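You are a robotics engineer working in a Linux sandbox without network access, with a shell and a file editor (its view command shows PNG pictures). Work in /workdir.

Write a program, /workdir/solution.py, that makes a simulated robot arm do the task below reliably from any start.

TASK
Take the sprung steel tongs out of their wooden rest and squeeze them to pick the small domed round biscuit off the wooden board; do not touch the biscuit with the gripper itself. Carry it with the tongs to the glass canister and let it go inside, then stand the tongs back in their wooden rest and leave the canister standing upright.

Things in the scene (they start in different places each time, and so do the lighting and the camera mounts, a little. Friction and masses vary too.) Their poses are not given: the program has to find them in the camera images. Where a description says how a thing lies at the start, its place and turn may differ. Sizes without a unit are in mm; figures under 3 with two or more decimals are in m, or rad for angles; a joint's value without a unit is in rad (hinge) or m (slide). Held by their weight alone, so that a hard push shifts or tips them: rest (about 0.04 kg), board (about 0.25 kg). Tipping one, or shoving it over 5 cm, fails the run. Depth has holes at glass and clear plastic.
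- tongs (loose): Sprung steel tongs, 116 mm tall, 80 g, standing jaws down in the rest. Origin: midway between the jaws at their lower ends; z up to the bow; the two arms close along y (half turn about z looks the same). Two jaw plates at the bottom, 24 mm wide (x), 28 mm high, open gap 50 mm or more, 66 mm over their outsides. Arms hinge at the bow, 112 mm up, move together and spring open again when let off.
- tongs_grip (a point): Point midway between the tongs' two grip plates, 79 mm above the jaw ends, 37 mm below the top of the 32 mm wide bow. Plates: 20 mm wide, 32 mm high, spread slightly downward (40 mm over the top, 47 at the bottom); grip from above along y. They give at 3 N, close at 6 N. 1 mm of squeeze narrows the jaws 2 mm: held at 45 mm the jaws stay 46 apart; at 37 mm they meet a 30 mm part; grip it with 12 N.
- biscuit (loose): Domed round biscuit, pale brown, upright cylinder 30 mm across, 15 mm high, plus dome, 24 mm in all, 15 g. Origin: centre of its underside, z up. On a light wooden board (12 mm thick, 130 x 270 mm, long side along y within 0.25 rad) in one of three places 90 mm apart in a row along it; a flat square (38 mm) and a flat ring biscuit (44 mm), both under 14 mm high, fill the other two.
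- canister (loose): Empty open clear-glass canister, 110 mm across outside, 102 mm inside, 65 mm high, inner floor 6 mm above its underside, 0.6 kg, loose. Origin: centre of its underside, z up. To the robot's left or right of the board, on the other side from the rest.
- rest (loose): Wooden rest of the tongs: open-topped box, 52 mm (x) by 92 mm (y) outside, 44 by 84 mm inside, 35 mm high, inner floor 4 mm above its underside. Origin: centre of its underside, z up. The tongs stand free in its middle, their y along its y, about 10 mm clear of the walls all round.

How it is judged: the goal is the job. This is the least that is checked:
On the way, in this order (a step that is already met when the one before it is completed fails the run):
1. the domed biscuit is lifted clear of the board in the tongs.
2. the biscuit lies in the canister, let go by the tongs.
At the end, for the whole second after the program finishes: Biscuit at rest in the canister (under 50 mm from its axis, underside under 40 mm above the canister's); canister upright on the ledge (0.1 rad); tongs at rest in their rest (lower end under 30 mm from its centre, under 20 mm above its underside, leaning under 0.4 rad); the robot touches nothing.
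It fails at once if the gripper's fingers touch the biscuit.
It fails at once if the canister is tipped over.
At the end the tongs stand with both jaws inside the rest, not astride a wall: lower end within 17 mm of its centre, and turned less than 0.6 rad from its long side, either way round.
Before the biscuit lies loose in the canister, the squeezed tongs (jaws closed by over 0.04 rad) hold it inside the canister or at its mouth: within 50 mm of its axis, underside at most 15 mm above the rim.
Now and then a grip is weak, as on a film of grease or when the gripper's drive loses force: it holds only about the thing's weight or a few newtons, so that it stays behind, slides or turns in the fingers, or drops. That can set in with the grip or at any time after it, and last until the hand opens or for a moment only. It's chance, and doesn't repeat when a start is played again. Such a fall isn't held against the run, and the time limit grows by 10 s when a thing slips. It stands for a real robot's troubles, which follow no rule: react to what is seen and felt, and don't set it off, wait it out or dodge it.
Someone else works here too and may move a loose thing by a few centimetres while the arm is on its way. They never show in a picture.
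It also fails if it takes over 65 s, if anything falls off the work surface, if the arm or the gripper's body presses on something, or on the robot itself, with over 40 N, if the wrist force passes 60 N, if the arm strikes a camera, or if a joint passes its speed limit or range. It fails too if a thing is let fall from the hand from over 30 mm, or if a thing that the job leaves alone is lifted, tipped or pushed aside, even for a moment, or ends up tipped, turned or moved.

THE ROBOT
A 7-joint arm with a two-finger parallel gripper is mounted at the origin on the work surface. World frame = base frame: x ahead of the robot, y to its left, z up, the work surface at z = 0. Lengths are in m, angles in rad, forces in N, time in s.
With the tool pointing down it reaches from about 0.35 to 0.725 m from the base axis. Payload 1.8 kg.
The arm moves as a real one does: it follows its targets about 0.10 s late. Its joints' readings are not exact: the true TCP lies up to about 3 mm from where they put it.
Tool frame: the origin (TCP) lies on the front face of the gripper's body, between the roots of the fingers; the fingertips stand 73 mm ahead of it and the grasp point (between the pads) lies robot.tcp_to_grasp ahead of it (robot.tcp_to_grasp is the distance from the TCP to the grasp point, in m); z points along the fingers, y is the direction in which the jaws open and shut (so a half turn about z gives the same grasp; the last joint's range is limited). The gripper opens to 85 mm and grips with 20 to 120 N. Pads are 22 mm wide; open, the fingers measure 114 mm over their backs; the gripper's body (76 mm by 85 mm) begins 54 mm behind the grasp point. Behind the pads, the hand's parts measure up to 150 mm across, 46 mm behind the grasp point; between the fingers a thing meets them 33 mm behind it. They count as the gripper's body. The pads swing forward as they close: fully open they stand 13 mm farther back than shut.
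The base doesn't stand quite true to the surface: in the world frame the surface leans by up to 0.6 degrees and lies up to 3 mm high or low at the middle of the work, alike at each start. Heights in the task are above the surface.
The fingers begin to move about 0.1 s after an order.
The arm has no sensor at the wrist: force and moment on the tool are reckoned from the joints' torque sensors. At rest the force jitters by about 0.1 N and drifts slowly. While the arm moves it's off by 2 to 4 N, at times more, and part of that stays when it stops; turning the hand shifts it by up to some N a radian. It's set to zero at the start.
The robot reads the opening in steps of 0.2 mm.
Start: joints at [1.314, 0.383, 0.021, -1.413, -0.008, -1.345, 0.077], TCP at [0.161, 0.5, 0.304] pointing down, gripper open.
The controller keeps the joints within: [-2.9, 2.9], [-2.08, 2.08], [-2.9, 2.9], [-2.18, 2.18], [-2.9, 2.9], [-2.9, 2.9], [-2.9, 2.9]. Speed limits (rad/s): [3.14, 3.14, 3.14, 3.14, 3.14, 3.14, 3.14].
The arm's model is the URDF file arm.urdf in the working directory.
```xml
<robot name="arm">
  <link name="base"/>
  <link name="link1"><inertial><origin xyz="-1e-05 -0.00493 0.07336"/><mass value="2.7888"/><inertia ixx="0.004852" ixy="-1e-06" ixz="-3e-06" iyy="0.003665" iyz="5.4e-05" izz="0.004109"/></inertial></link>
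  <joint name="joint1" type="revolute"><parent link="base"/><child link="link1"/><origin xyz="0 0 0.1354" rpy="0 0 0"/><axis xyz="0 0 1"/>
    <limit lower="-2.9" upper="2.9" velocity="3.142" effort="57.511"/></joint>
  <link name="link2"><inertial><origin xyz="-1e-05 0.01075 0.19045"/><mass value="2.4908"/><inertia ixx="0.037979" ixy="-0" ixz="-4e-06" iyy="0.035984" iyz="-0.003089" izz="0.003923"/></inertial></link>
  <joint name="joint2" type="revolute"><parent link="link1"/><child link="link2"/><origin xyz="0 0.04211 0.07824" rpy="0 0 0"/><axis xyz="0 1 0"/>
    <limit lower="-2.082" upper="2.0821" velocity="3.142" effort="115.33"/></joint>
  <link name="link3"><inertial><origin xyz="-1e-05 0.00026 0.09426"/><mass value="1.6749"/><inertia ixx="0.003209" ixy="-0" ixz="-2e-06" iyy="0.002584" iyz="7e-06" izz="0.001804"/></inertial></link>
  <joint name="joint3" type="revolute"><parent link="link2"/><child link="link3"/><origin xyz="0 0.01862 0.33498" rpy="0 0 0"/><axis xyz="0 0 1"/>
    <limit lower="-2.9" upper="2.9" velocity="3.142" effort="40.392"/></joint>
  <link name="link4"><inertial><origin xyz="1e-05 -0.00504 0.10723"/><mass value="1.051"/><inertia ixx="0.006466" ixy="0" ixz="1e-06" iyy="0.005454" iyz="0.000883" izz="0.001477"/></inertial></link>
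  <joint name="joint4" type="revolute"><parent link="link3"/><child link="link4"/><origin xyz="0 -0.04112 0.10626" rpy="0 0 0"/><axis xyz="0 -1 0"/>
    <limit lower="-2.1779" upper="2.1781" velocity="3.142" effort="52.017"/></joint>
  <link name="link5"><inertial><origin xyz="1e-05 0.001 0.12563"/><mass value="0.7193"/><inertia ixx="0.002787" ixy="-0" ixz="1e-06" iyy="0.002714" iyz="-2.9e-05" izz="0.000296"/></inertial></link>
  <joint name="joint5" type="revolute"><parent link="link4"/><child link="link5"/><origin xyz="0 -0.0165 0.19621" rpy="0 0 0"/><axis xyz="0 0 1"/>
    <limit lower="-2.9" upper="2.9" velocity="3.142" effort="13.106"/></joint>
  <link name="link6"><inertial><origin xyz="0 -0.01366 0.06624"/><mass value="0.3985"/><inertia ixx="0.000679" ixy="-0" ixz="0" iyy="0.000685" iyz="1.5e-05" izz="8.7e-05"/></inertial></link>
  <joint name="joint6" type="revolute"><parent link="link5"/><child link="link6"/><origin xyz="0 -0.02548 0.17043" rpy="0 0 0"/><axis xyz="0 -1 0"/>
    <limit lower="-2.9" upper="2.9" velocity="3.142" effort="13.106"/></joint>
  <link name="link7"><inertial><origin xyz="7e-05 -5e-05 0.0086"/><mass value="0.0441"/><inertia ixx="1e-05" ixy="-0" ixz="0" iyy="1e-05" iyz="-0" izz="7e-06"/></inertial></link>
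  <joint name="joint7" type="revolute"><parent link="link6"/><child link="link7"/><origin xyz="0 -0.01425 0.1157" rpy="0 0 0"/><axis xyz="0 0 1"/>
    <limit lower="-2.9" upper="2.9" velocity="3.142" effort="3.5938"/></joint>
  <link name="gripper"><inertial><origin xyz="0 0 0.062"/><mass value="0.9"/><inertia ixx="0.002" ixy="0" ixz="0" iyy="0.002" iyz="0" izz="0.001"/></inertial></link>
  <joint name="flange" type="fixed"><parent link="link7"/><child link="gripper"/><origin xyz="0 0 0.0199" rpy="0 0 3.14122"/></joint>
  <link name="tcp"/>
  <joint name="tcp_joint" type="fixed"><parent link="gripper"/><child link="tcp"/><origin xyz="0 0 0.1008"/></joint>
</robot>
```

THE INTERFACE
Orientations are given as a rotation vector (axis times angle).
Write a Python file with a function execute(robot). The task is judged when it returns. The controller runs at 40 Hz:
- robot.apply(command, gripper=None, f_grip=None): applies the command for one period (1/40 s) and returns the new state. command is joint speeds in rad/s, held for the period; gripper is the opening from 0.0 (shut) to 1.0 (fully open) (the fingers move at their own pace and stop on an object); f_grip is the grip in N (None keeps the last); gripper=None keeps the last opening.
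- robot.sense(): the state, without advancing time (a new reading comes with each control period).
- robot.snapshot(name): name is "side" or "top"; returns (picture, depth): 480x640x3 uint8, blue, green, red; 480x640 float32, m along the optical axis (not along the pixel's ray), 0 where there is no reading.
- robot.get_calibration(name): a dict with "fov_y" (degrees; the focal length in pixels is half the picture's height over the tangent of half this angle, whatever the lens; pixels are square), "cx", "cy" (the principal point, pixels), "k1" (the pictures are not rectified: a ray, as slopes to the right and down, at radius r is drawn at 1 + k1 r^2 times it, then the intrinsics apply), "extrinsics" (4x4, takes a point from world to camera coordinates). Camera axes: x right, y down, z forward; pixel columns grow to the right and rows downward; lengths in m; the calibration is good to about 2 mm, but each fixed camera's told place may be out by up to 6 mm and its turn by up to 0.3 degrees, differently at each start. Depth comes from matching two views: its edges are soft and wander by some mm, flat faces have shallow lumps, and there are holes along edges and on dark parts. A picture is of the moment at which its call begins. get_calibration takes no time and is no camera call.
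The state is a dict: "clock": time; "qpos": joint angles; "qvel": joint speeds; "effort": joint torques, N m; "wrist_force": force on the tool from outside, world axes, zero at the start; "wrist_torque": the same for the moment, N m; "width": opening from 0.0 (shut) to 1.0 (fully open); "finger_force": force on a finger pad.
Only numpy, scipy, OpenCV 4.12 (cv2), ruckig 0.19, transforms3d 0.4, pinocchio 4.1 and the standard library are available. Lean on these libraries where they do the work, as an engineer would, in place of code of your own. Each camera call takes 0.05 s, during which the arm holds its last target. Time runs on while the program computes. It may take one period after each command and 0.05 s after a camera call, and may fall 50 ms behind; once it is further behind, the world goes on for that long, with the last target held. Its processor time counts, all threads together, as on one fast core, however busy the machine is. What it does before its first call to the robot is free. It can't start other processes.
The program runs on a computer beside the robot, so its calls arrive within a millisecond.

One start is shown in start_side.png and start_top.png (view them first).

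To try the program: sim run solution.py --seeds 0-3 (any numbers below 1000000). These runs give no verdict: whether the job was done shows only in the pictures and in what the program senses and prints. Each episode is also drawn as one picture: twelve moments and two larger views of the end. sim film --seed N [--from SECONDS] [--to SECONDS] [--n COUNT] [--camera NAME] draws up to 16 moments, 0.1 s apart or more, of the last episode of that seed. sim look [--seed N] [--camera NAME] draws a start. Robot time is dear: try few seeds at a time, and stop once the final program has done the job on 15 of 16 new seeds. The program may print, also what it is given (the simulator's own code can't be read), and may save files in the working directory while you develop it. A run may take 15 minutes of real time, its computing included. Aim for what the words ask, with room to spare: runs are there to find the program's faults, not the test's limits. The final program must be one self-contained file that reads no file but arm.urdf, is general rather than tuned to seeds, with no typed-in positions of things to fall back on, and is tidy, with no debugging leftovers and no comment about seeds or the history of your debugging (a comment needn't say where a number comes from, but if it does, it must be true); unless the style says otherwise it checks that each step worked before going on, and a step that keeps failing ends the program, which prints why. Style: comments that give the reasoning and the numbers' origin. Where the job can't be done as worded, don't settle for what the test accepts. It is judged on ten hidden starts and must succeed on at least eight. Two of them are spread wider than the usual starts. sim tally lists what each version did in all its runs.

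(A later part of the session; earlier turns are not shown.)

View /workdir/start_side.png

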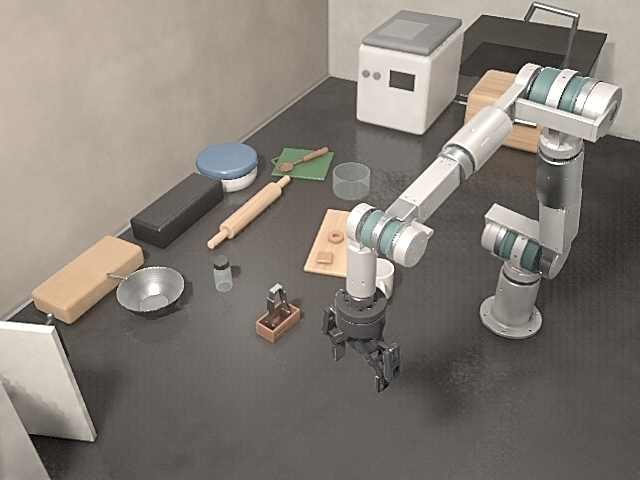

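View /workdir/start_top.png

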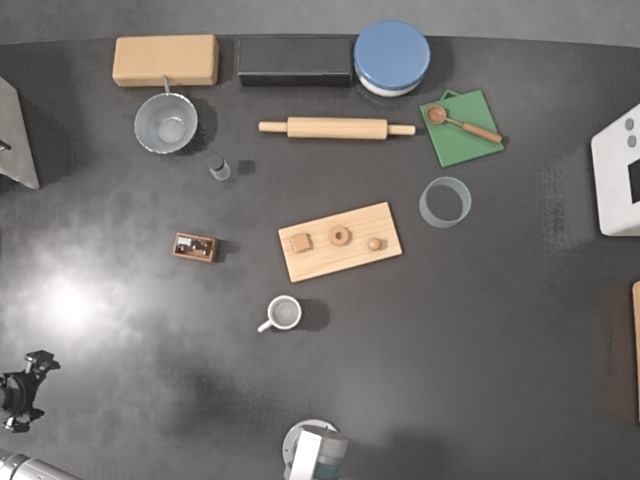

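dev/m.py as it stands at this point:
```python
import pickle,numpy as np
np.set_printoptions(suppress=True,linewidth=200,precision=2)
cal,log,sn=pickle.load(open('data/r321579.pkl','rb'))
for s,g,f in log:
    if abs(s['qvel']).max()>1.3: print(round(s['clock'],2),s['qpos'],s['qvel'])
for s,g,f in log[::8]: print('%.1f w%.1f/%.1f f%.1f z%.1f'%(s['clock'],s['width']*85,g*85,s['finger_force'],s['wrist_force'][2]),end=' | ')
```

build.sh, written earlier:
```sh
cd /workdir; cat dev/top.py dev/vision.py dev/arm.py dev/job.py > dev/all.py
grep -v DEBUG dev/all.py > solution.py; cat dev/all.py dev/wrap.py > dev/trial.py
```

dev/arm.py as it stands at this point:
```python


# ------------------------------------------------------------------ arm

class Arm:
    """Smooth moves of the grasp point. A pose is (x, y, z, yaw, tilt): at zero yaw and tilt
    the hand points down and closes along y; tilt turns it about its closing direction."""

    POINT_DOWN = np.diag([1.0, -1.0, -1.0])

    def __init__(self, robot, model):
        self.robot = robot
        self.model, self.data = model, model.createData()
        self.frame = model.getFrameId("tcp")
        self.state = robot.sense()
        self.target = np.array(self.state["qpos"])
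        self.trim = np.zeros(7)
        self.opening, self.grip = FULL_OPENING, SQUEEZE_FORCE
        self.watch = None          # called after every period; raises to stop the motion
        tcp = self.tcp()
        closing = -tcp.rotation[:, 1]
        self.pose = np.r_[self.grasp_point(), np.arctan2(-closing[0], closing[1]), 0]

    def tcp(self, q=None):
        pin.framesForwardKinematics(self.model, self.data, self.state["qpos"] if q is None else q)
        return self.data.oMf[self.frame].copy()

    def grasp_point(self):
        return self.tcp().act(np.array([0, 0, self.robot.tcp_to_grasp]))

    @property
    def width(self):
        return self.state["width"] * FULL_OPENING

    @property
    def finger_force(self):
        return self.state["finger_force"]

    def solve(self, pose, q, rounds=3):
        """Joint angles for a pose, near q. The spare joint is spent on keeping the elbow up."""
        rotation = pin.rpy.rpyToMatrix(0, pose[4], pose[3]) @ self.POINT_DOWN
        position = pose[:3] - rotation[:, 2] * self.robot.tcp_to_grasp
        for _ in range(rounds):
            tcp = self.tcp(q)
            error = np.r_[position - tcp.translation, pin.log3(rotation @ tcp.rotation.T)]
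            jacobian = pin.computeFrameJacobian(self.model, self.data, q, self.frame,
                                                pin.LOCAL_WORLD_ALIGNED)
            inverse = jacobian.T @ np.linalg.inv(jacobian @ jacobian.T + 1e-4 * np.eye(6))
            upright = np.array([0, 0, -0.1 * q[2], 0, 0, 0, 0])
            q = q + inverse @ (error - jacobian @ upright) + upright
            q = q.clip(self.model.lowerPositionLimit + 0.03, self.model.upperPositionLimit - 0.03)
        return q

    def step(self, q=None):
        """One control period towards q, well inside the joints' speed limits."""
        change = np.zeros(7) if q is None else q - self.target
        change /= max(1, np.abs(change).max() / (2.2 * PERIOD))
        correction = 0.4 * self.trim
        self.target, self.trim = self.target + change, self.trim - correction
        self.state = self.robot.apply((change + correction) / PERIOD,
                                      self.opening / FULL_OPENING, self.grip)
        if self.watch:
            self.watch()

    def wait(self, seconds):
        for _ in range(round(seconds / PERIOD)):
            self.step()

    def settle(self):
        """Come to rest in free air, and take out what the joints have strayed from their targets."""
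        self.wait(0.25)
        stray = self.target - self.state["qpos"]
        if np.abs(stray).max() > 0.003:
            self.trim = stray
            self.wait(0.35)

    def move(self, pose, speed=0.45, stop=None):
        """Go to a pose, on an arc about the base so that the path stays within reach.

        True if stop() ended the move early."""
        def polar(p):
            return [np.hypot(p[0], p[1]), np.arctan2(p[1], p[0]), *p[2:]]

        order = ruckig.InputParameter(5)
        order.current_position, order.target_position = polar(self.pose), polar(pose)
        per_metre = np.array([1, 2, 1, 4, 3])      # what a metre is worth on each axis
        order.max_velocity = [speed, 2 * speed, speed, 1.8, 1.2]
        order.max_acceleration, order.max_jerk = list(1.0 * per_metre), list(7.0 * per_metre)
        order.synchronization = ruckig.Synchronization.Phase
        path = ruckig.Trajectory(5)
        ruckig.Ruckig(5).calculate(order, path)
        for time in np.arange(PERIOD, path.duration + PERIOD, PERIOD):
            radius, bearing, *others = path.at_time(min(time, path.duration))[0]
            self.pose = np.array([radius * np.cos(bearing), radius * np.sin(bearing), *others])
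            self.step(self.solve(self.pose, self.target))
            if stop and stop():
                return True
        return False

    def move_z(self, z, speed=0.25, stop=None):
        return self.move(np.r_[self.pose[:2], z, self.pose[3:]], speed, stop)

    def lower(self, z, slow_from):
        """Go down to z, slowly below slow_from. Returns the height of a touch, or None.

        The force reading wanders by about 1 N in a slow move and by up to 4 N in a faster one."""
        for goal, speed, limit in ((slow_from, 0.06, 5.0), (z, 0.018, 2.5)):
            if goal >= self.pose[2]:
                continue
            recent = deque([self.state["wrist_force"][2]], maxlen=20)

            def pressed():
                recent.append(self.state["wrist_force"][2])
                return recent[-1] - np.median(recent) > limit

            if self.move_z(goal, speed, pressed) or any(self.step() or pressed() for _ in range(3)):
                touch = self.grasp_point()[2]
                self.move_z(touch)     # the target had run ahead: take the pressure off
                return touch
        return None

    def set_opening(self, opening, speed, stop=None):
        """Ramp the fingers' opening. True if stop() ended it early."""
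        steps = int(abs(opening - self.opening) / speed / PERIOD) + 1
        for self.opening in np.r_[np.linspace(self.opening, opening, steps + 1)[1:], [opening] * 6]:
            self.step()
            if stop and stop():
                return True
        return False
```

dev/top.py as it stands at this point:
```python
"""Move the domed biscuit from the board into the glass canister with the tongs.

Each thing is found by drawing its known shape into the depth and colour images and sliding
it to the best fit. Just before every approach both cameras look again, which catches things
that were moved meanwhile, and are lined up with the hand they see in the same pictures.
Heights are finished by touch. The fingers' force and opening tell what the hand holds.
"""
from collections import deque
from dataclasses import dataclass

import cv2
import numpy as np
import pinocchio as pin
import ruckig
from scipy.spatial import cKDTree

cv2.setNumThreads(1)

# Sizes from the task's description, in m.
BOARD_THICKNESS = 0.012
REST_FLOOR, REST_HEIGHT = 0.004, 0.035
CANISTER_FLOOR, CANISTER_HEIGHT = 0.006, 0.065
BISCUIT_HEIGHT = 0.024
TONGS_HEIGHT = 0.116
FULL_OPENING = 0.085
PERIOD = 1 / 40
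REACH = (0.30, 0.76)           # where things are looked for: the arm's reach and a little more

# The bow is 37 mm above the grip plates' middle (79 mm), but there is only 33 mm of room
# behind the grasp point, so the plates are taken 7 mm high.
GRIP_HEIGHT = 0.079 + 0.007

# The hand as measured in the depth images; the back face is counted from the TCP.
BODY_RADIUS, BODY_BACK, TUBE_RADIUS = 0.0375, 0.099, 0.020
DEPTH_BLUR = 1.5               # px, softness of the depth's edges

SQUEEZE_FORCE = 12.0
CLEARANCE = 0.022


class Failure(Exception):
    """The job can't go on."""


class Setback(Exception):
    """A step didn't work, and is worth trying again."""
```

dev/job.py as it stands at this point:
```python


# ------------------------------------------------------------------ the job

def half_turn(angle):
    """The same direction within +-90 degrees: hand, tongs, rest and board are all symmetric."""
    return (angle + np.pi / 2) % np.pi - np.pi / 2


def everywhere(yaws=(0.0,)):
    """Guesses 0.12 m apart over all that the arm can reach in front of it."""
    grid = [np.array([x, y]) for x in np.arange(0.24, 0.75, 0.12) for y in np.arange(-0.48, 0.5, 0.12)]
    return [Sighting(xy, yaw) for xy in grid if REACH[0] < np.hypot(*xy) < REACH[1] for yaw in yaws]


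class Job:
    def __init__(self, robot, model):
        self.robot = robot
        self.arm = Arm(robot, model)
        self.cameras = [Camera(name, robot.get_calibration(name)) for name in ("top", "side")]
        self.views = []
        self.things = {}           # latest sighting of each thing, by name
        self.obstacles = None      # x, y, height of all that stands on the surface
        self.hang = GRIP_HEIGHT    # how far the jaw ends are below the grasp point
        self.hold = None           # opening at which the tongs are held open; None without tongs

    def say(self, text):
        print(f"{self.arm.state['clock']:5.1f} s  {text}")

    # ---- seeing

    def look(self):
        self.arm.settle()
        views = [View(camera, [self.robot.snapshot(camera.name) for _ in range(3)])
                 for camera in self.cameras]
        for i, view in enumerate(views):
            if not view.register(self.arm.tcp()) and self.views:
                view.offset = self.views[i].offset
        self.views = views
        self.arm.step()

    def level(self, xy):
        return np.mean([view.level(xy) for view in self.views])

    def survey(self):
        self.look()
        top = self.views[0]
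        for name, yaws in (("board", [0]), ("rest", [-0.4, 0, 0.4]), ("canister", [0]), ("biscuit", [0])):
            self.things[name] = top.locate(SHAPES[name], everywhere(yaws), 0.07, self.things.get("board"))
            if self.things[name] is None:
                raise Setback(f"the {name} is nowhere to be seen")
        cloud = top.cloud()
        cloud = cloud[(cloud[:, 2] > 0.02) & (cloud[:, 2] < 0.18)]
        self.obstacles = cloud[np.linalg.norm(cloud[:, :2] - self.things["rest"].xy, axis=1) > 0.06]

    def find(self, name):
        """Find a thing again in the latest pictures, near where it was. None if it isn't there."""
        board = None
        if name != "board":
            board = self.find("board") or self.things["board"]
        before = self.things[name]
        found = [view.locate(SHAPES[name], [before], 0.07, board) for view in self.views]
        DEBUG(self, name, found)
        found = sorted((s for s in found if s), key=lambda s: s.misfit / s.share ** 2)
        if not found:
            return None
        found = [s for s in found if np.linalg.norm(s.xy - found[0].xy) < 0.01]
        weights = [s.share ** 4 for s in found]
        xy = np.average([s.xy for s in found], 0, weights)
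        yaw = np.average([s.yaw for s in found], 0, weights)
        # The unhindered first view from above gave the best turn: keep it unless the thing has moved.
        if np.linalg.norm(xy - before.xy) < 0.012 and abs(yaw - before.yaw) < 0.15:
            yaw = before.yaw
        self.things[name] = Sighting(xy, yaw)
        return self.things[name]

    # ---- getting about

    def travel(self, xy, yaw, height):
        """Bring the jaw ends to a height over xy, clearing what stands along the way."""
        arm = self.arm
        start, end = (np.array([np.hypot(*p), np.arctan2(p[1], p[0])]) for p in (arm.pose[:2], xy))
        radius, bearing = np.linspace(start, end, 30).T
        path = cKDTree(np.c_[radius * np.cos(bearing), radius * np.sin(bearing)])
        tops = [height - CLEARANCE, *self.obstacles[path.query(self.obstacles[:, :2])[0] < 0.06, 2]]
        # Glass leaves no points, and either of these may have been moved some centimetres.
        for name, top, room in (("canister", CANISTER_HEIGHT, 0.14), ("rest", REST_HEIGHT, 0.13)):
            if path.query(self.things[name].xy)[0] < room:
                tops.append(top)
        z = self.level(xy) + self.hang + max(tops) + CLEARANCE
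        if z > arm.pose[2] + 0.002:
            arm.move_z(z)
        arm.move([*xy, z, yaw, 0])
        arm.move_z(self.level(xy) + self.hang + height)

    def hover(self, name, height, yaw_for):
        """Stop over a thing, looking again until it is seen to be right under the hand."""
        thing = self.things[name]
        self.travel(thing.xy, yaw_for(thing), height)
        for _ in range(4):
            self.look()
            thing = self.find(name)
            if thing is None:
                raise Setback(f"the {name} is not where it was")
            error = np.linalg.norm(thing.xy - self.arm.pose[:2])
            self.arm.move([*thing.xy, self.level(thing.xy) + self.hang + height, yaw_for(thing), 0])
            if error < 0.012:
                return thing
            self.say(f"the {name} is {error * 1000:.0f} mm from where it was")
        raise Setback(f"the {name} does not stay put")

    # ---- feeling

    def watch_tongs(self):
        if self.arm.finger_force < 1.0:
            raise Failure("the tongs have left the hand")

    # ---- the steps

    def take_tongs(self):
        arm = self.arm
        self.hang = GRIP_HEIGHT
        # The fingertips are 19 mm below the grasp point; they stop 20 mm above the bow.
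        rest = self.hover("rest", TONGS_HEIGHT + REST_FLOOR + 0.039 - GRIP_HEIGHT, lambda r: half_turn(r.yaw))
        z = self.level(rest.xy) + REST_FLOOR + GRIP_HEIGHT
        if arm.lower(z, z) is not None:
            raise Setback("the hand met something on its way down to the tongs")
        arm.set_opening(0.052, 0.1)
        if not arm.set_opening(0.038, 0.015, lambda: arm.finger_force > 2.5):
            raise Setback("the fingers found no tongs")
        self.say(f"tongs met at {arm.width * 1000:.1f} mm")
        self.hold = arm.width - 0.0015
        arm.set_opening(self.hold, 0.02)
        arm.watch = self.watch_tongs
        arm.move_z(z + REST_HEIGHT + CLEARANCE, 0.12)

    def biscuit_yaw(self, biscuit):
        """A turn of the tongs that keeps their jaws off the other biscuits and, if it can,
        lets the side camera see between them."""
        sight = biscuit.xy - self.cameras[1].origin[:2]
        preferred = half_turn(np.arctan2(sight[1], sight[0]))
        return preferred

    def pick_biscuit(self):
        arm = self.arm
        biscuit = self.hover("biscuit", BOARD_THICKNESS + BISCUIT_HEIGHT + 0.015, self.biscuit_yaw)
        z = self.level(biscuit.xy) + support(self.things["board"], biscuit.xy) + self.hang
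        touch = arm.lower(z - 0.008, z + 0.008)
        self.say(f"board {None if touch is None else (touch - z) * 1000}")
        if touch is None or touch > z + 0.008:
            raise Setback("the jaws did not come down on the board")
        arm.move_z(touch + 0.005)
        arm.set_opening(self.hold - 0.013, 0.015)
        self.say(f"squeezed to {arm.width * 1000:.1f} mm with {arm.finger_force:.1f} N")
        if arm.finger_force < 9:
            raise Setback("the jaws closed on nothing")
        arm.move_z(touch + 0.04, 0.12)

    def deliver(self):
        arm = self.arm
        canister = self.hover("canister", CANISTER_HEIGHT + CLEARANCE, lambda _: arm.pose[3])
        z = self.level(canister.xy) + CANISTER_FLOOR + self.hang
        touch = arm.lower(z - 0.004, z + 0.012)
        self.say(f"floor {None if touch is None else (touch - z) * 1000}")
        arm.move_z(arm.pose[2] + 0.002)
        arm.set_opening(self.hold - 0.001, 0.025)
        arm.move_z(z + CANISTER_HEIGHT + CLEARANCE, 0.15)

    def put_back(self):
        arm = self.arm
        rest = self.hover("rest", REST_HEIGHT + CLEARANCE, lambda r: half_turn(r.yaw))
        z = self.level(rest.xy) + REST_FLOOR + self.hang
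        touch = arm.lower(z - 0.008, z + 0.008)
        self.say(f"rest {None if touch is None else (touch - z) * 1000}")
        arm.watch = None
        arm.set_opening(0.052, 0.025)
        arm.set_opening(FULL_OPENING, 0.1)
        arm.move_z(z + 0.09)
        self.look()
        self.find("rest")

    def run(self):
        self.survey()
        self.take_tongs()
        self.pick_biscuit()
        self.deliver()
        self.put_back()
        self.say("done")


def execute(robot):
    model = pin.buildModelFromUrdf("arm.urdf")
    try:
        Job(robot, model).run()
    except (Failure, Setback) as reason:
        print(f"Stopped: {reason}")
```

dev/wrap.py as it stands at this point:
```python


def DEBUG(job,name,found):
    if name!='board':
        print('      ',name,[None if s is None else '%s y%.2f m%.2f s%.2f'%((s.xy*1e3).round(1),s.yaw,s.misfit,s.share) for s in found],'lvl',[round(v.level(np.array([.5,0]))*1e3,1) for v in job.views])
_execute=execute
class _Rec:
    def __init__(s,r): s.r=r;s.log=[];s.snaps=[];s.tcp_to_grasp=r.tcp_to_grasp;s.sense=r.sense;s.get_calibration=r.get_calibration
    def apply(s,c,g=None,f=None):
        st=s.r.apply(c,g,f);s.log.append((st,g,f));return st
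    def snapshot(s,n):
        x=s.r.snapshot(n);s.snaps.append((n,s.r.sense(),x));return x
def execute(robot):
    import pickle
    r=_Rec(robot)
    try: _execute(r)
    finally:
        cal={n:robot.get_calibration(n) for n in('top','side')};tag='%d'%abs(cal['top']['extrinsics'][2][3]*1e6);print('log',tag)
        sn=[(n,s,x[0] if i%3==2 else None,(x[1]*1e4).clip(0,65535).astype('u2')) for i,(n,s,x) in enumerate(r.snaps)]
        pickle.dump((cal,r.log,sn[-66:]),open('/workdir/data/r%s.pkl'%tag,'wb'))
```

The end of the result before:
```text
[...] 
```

```bash
cd /workdir; cat > dev/m.py <<'E'
exec(open('dev/all.py').read())
np.set_printoptions(suppress=True,linewidth=200,precision=2)
class R:
    tcp_to_grasp=.0539
    def __init__(s): s.q=np.array([1.314,0.383,0.021,-1.413,-0.008,-1.345,0.077]);s.v=[]
    def sense(s): return {'qpos':s.q.copy()}
    def apply(s,v,g,f): s.q+=v/40;s.v.append(np.r_[v,s.q]);return s.sense()
r=R();a=Arm(r,pin.buildModelFromUrdf('arm.urdf'));print(a.pose)
for p in([.48,-.24,.2,0,0],[.61,-.03,.15,-1,0],[.41,.35,.17,-1,0],[.48,-.24,.2,0,0]):
    r.v=[];a.move(p);v=np.array(r.v);print(abs(v[:,:7]).max(0),v[-1,7:],abs(v[:,9]).max())
E
python dev/m.py; sim film --seed 3 --from 0 --to 3 --n 8 >/dev/null; ls pics
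```

```text
[0.16 0.5  0.25 1.26 0.  ]
[0.9  0.04 0.13 0.05 0.05 0.06 0.27] [-0.39  0.45 -0.01 -1.46  0.   -1.23 -0.4 ] 0.04143295520789021
[0.69 0.34 0.09 0.33 0.06 0.03 2.2 ] [ 0.02  0.65 -0.01 -1.27  0.01 -1.22  1.01] 0.03807840075494556
[0.9  0.21 0.05 0.28 0.03 0.08 0.92] [ 0.77  0.47  0.   -1.51 -0.   -1.16  1.78] 0.00822764386210099
[0.9  0.02 0.01 0.03 0.01 0.05 1.67] [-0.4   0.44  0.   -1.47 -0.   -1.23 -0.39] 0.004011687667537454
a.png
all_side.png
all_top.png
b.png
film_13_0.png
film_17_0.png
film_17_1.png
film_17_2.png
film_17_3.png
part_0_3.png
```

```bash
cd /workdir; python - <<'E'
s=open('dev/arm.py').read()
s=s.replace("speed, 1.8, 1.2]","speed, 1.25, 1.2]")
s=s.replace("self.opening, self.grip = FULL_OPENING, SQUEEZE_FORCE","self.opening = FULL_OPENING").replace("self.grip)","LEAST_GRIP)")
open('dev/arm.py','w').write(s)
s=open('dev/top.py').read()
s=s.replace("SQUEEZE_FORCE = 12.0","SQUEEZE_FORCE = 12.0\nLEAST_GRIP = 20.0")
open('dev/top.py','w').write(s)
s=open('dev/job.py').read()
s=s.replace("        arm.set_opening(self.hold - 0.013, 0.015)\n","""        arm.set_opening(0.038, 0.015)
        arm.set_opening(0.033, 0.003, lambda: arm.finger_force > 7.5)
        arm.watch = self.watch_biscuit
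        arm.wait(0.3)
""")
s=s.replace("    # ---- the steps","""    def watch_biscuit(self):
        self.watch_tongs()
        self.arm.opening += 4e-6 * (self.arm.finger_force - SQUEEZE_FORCE)

    # ---- the steps""")
s=s.replace("        arm.set_opening(self.hold - 0.001, 0.025)","        arm.watch = self.watch_tongs\n        arm.set_opening(self.hold - 0.001, 0.025)")
s=s.replace('''        print(f"Stopped: {reason}")''','''        print(f"Stopped: {reason}")
        for _ in range(30): robot.apply(np.zeros(7)) # DEBUG''')
open('dev/job.py','w').write(s)
E
sed -i "s/\[round(v.level(np.array(\[.5,0\]))\*1e3,1)/[round(float(v.level(np.array([.5,0])))*1e3,1)/" dev/wrap.py
sh dev/build.sh; sim run dev/trial.py --seeds 4-11 | grep -v drawn | sed 's/(forces smoothed.*limit)//'
```

```text
seed 4: ran (32.43 s, 2.01 s of it while the program computed)
  peaks : {'wrist_N': 5.69, 'joint_speed': 0.3}
  printed:
           rest ['[533.2 251.6] y-0.35 m0.08 s0.89', '[533.1 255.5] y-0.34 m0.08 s1.00'] lvl [1.7, 0.1]
      8.8 s  tongs met at 45.9 mm
           biscuit [None, '[531.4 -65.4] y0.00 m0.11 s0.98'] lvl [3.6, 3.2]
     14.1 s  board -2.4884212847148395
     16.0 s  squeezed to 36.1 mm with 15.2 N
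           canister [None, '[ 549.1 -233.3] y0.00 m0.05 s0.92'] lvl [1.5, 1.1]
     21.8 s  floor 0.7396724573939528
           rest ['[533.5 250.6] y-0.34 m0.09 s0.96', '[534.1 255.2] y-0.36 m0.08 s0.99'] lvl [1.4, -0.1]
     28.6 s  rest 0.13395590802936508
           rest ['[533.5 252.2] y-0.34 m0.10 s0.95', '[531.8 257.2] y-0.33 m0.07 s0.99'] lvl [1.0, -0.7]
     30.9 s  done
    log 1150422
seed 5: ran (32.65 s, 2.1 s of it while the program computed)
  peaks : {'wrist_N': 7.55, 'joint_speed': 0.64}
  printed:
           rest [None, '[ 390.8 -215.3] y-0.13 m0.13 s1.00'] lvl [3.6, 0.3]
      8.9 s  tongs met at 45.5 mm
           biscuit ['[494.2 -46.9] y0.00 m0.24 s1.00', '[472.8  39.2] y0.00 m0.16 s0.96'] lvl [2.8, 4.6]
     14.1 s  board -2.2279855571329668
     16.0 s  squeezed to 36.1 mm with 14.7 N
           canister ['[530.3 243.1] y0.00 m0.18 s0.72', '[530.6 243.5] y0.00 m0.07 s0.87'] lvl [3.5, -0.2]
     21.8 s  floor 0.8175467013945004
           rest [None, '[ 392.2 -218.6] y-0.12 m0.13 s0.98'] lvl [3.5, -0.4]
     28.6 s  rest 0.42461343778767147
           rest [None, '[ 393.3 -216.2] y-0.15 m0.12 s1.00'] lvl [3.5, 1.6]
     31.0 s  done
    log 1143586
seed 6: ran (32.04 s, 1.94 s of it while the program computed)
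  peaks : {'wrist_N': 6.44, 'joint_speed': 0.43}
  printed:
           rest ['[453.8 364.3] y-0.09 m0.18 s0.89', '[448.4 362.6] y-0.15 m0.15 s0.99'] lvl [3.7, 2.3]
      8.6 s  tongs met at 45.5 mm
           biscuit [None, '[473.   49.8] y0.00 m0.09 s1.00'] lvl [3.1, -0.7]
     13.6 s  board 0.769279292037503
     15.5 s  squeezed to 36.1 mm with 15.0 N
           canister [None, '[ 641.8 -197.1] y0.00 m0.05 s0.91'] lvl [1.6, -3.3]
     21.3 s  floor 3.0847913438206422
           rest ['[453.6 364.8] y-0.09 m0.19 s0.91', '[448.7 364.6] y-0.16 m0.15 s0.99'] lvl [4.1, 0.7]
     28.1 s  rest 0.6933944567026479
           rest ['[453.1 363.9] y-0.08 m0.17 s0.90', '[450.1 363.5] y-0.15 m0.16 s0.97'] lvl [4.1, -0.6]
     30.5 s  done
    log 1147192
seed 7: ran (34.21 s, 2.18 s of it while the program computed)
  peaks : {'wrist_N': 6.38, 'joint_speed': 0.55}
  printed:
           rest ['[ 539.7 -352.5] y0.04 m0.22 s0.41', '[ 519.7 -352.7] y-0.14 m0.14 s0.98'] lvl [2.1, 0.2]
      9.0 s  tongs met at 45.5 mm
           biscuit [None, '[475.  162.7] y0.00 m0.05 s1.00'] lvl [2.2, 1.3]
     14.4 s  board -0.07873663032867406
     16.3 s  squeezed to 36.1 mm with 14.7 N
           canister ['[509.1 400.5] y0.00 m0.15 s0.71', '[508.9 399. ] y0.00 m0.08 s0.84'] lvl [3.4, 1.7]
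     22.3 s  floor 0.4265408591881681
           rest ['[ 531.2 -358.1] y-0.16 m0.12 s0.41', '[ 519.8 -355.4] y-0.13 m0.14 s0.95'] lvl [3.4, 0.8]
     30.0 s  rest -0.6265649974283027
           rest ['[ 528.8 -359.1] y-0.24 m0.12 s0.44', '[ 522.  -350.7] y-0.13 m0.11 s1.00'] lvl [3.4, -0.3]
     32.7 s  done
    log 1130594
seed 8: ran (13.82 s, 1.49 s of it while the program computed)
  peaks : {'wrist_N': 2.65, 'joint_speed': 0.29}
  printed:
           rest ['[581.3 370.3] y0.22 m0.06 s1.00', '[579.9 373.1] y0.24 m0.08 s0.99'] lvl [0.5, 4.5]
      7.0 s  tongs met at 45.5 mm
           biscuit [None, None] lvl [1.5, 1.4]
    Stopped: the biscuit is not where it was
    log 1150490
seed 9: ran (34.98 s, 2.15 s of it while the program computed)
  peaks : {'wrist_N': 5.51, 'joint_speed': 0.65}; upsets: ['canister was moved 22 mm at 18.6 s']
  printed:
           rest [None, '[ 618.8 -187.5] y0.17 m0.20 s0.98'] lvl [0.4, 0.4]
      9.3 s  tongs met at 45.9 mm
           biscuit [None, '[556.5 114.2] y0.00 m0.13 s1.00'] lvl [3.6, 1.3]
     14.9 s  board -2.5453281265776924
     16.8 s  squeezed to 36.1 mm with 15.3 N
           canister ['[559.  331.2] y0.00 m0.15 s0.75', '[556.6 334.1] y0.00 m0.06 s0.87'] lvl [2.4, -1.4]
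     20.5 s  the canister is 20 mm from where it was
           canister ['[559.8 330.7] y0.00 m0.15 s0.72', '[559.1 329.9] y0.00 m0.06 s0.84'] lvl [2.0, -1.8]
     24.3 s  floor 0.6597868792118794
           rest [None, '[ 619.9 -186.7] y0.17 m0.18 s1.00'] lvl [0.3, -0.7]
     30.7 s  rest 0.7271698106069008
           rest [None, '[ 617.3 -188.4] y0.17 m0.21 s1.00'] lvl [2.2, -0.2]
     33.4 s  done
    log 1150318
seed 10: ran (34.2 s, 2.0 s of it while the program computed)
  peaks : {'wrist_N': 4.96, 'joint_speed': 0.39}
  printed:
           rest ['[608.5 380.1] y-0.28 m0.06 s0.98', '[607.3 384. ] y-0.28 m0.08 s1.00'] lvl [2.2, 1.1]
      8.9 s  tongs met at 45.2 mm
           biscuit [None, '[597.5  31.3] y0.00 m0.18 s0.98'] lvl [4.2, 0.0]
     14.1 s  board 1.2857692561163008
     16.0 s  squeezed to 36.1 mm with 14.1 N
           canister ['[ 454.4 -394.5] y0.00 m0.19 s0.50', '[ 453.8 -396.9] y0.00 m0.05 s0.92'] lvl [4.2, 2.5]
     22.3 s  floor 2.2884206513173746
           rest ['[609.  379.8] y-0.28 m0.07 s0.99', '[607.  383.7] y-0.30 m0.08 s0.99'] lvl [3.3, 0.1]
     30.0 s  rest 0.8651570510265494
           rest ['[608.7 381.9] y-0.28 m0.07 s1.00', '[608.3 385. ] y-0.30 m0.09 s0.99'] lvl [2.8, 1.1]
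     32.7 s  done
    log 1175669
seed 11: ran (31.82 s, 1.97 s of it while the program computed)
  peaks : {'wrist_N': 7.94, 'joint_speed': 0.29}
  printed:
           rest ['[436.  379.9] y-0.37 m0.16 s0.81', '[438.5 382. ] y-0.35 m0.09 s0.99'] lvl [3.4, 4.5]
      7.4 s  tongs met at 45.2 mm
           biscuit [None, '[532.9  13.8] y0.00 m0.08 s1.00'] lvl [3.3, 3.5]
     12.5 s  board 0.7988781942274287
     14.4 s  squeezed to 36.1 mm with 14.2 N
           canister ['[ 335.7 -330.3] y0.00 m0.20 s0.43', '[ 334.7 -327.3] y0.00 m0.06 s0.90'] lvl [3.3, 0.5]
     20.6 s  floor 3.475837231191381
           rest ['[434.9 380. ] y-0.37 m0.16 s0.85', '[438.5 380.4] y-0.37 m0.08 s1.00'] lvl [3.2, 3.2]
     27.9 s  rest 1.1275663914035172
           rest ['[436.5 380. ] y-0.37 m0.13 s0.79', '[438.8 379.5] y-0.38 m0.09 s0.98'] lvl [3.1, 2.3]
     30.3 s  done
    log 1161516
8 run
```

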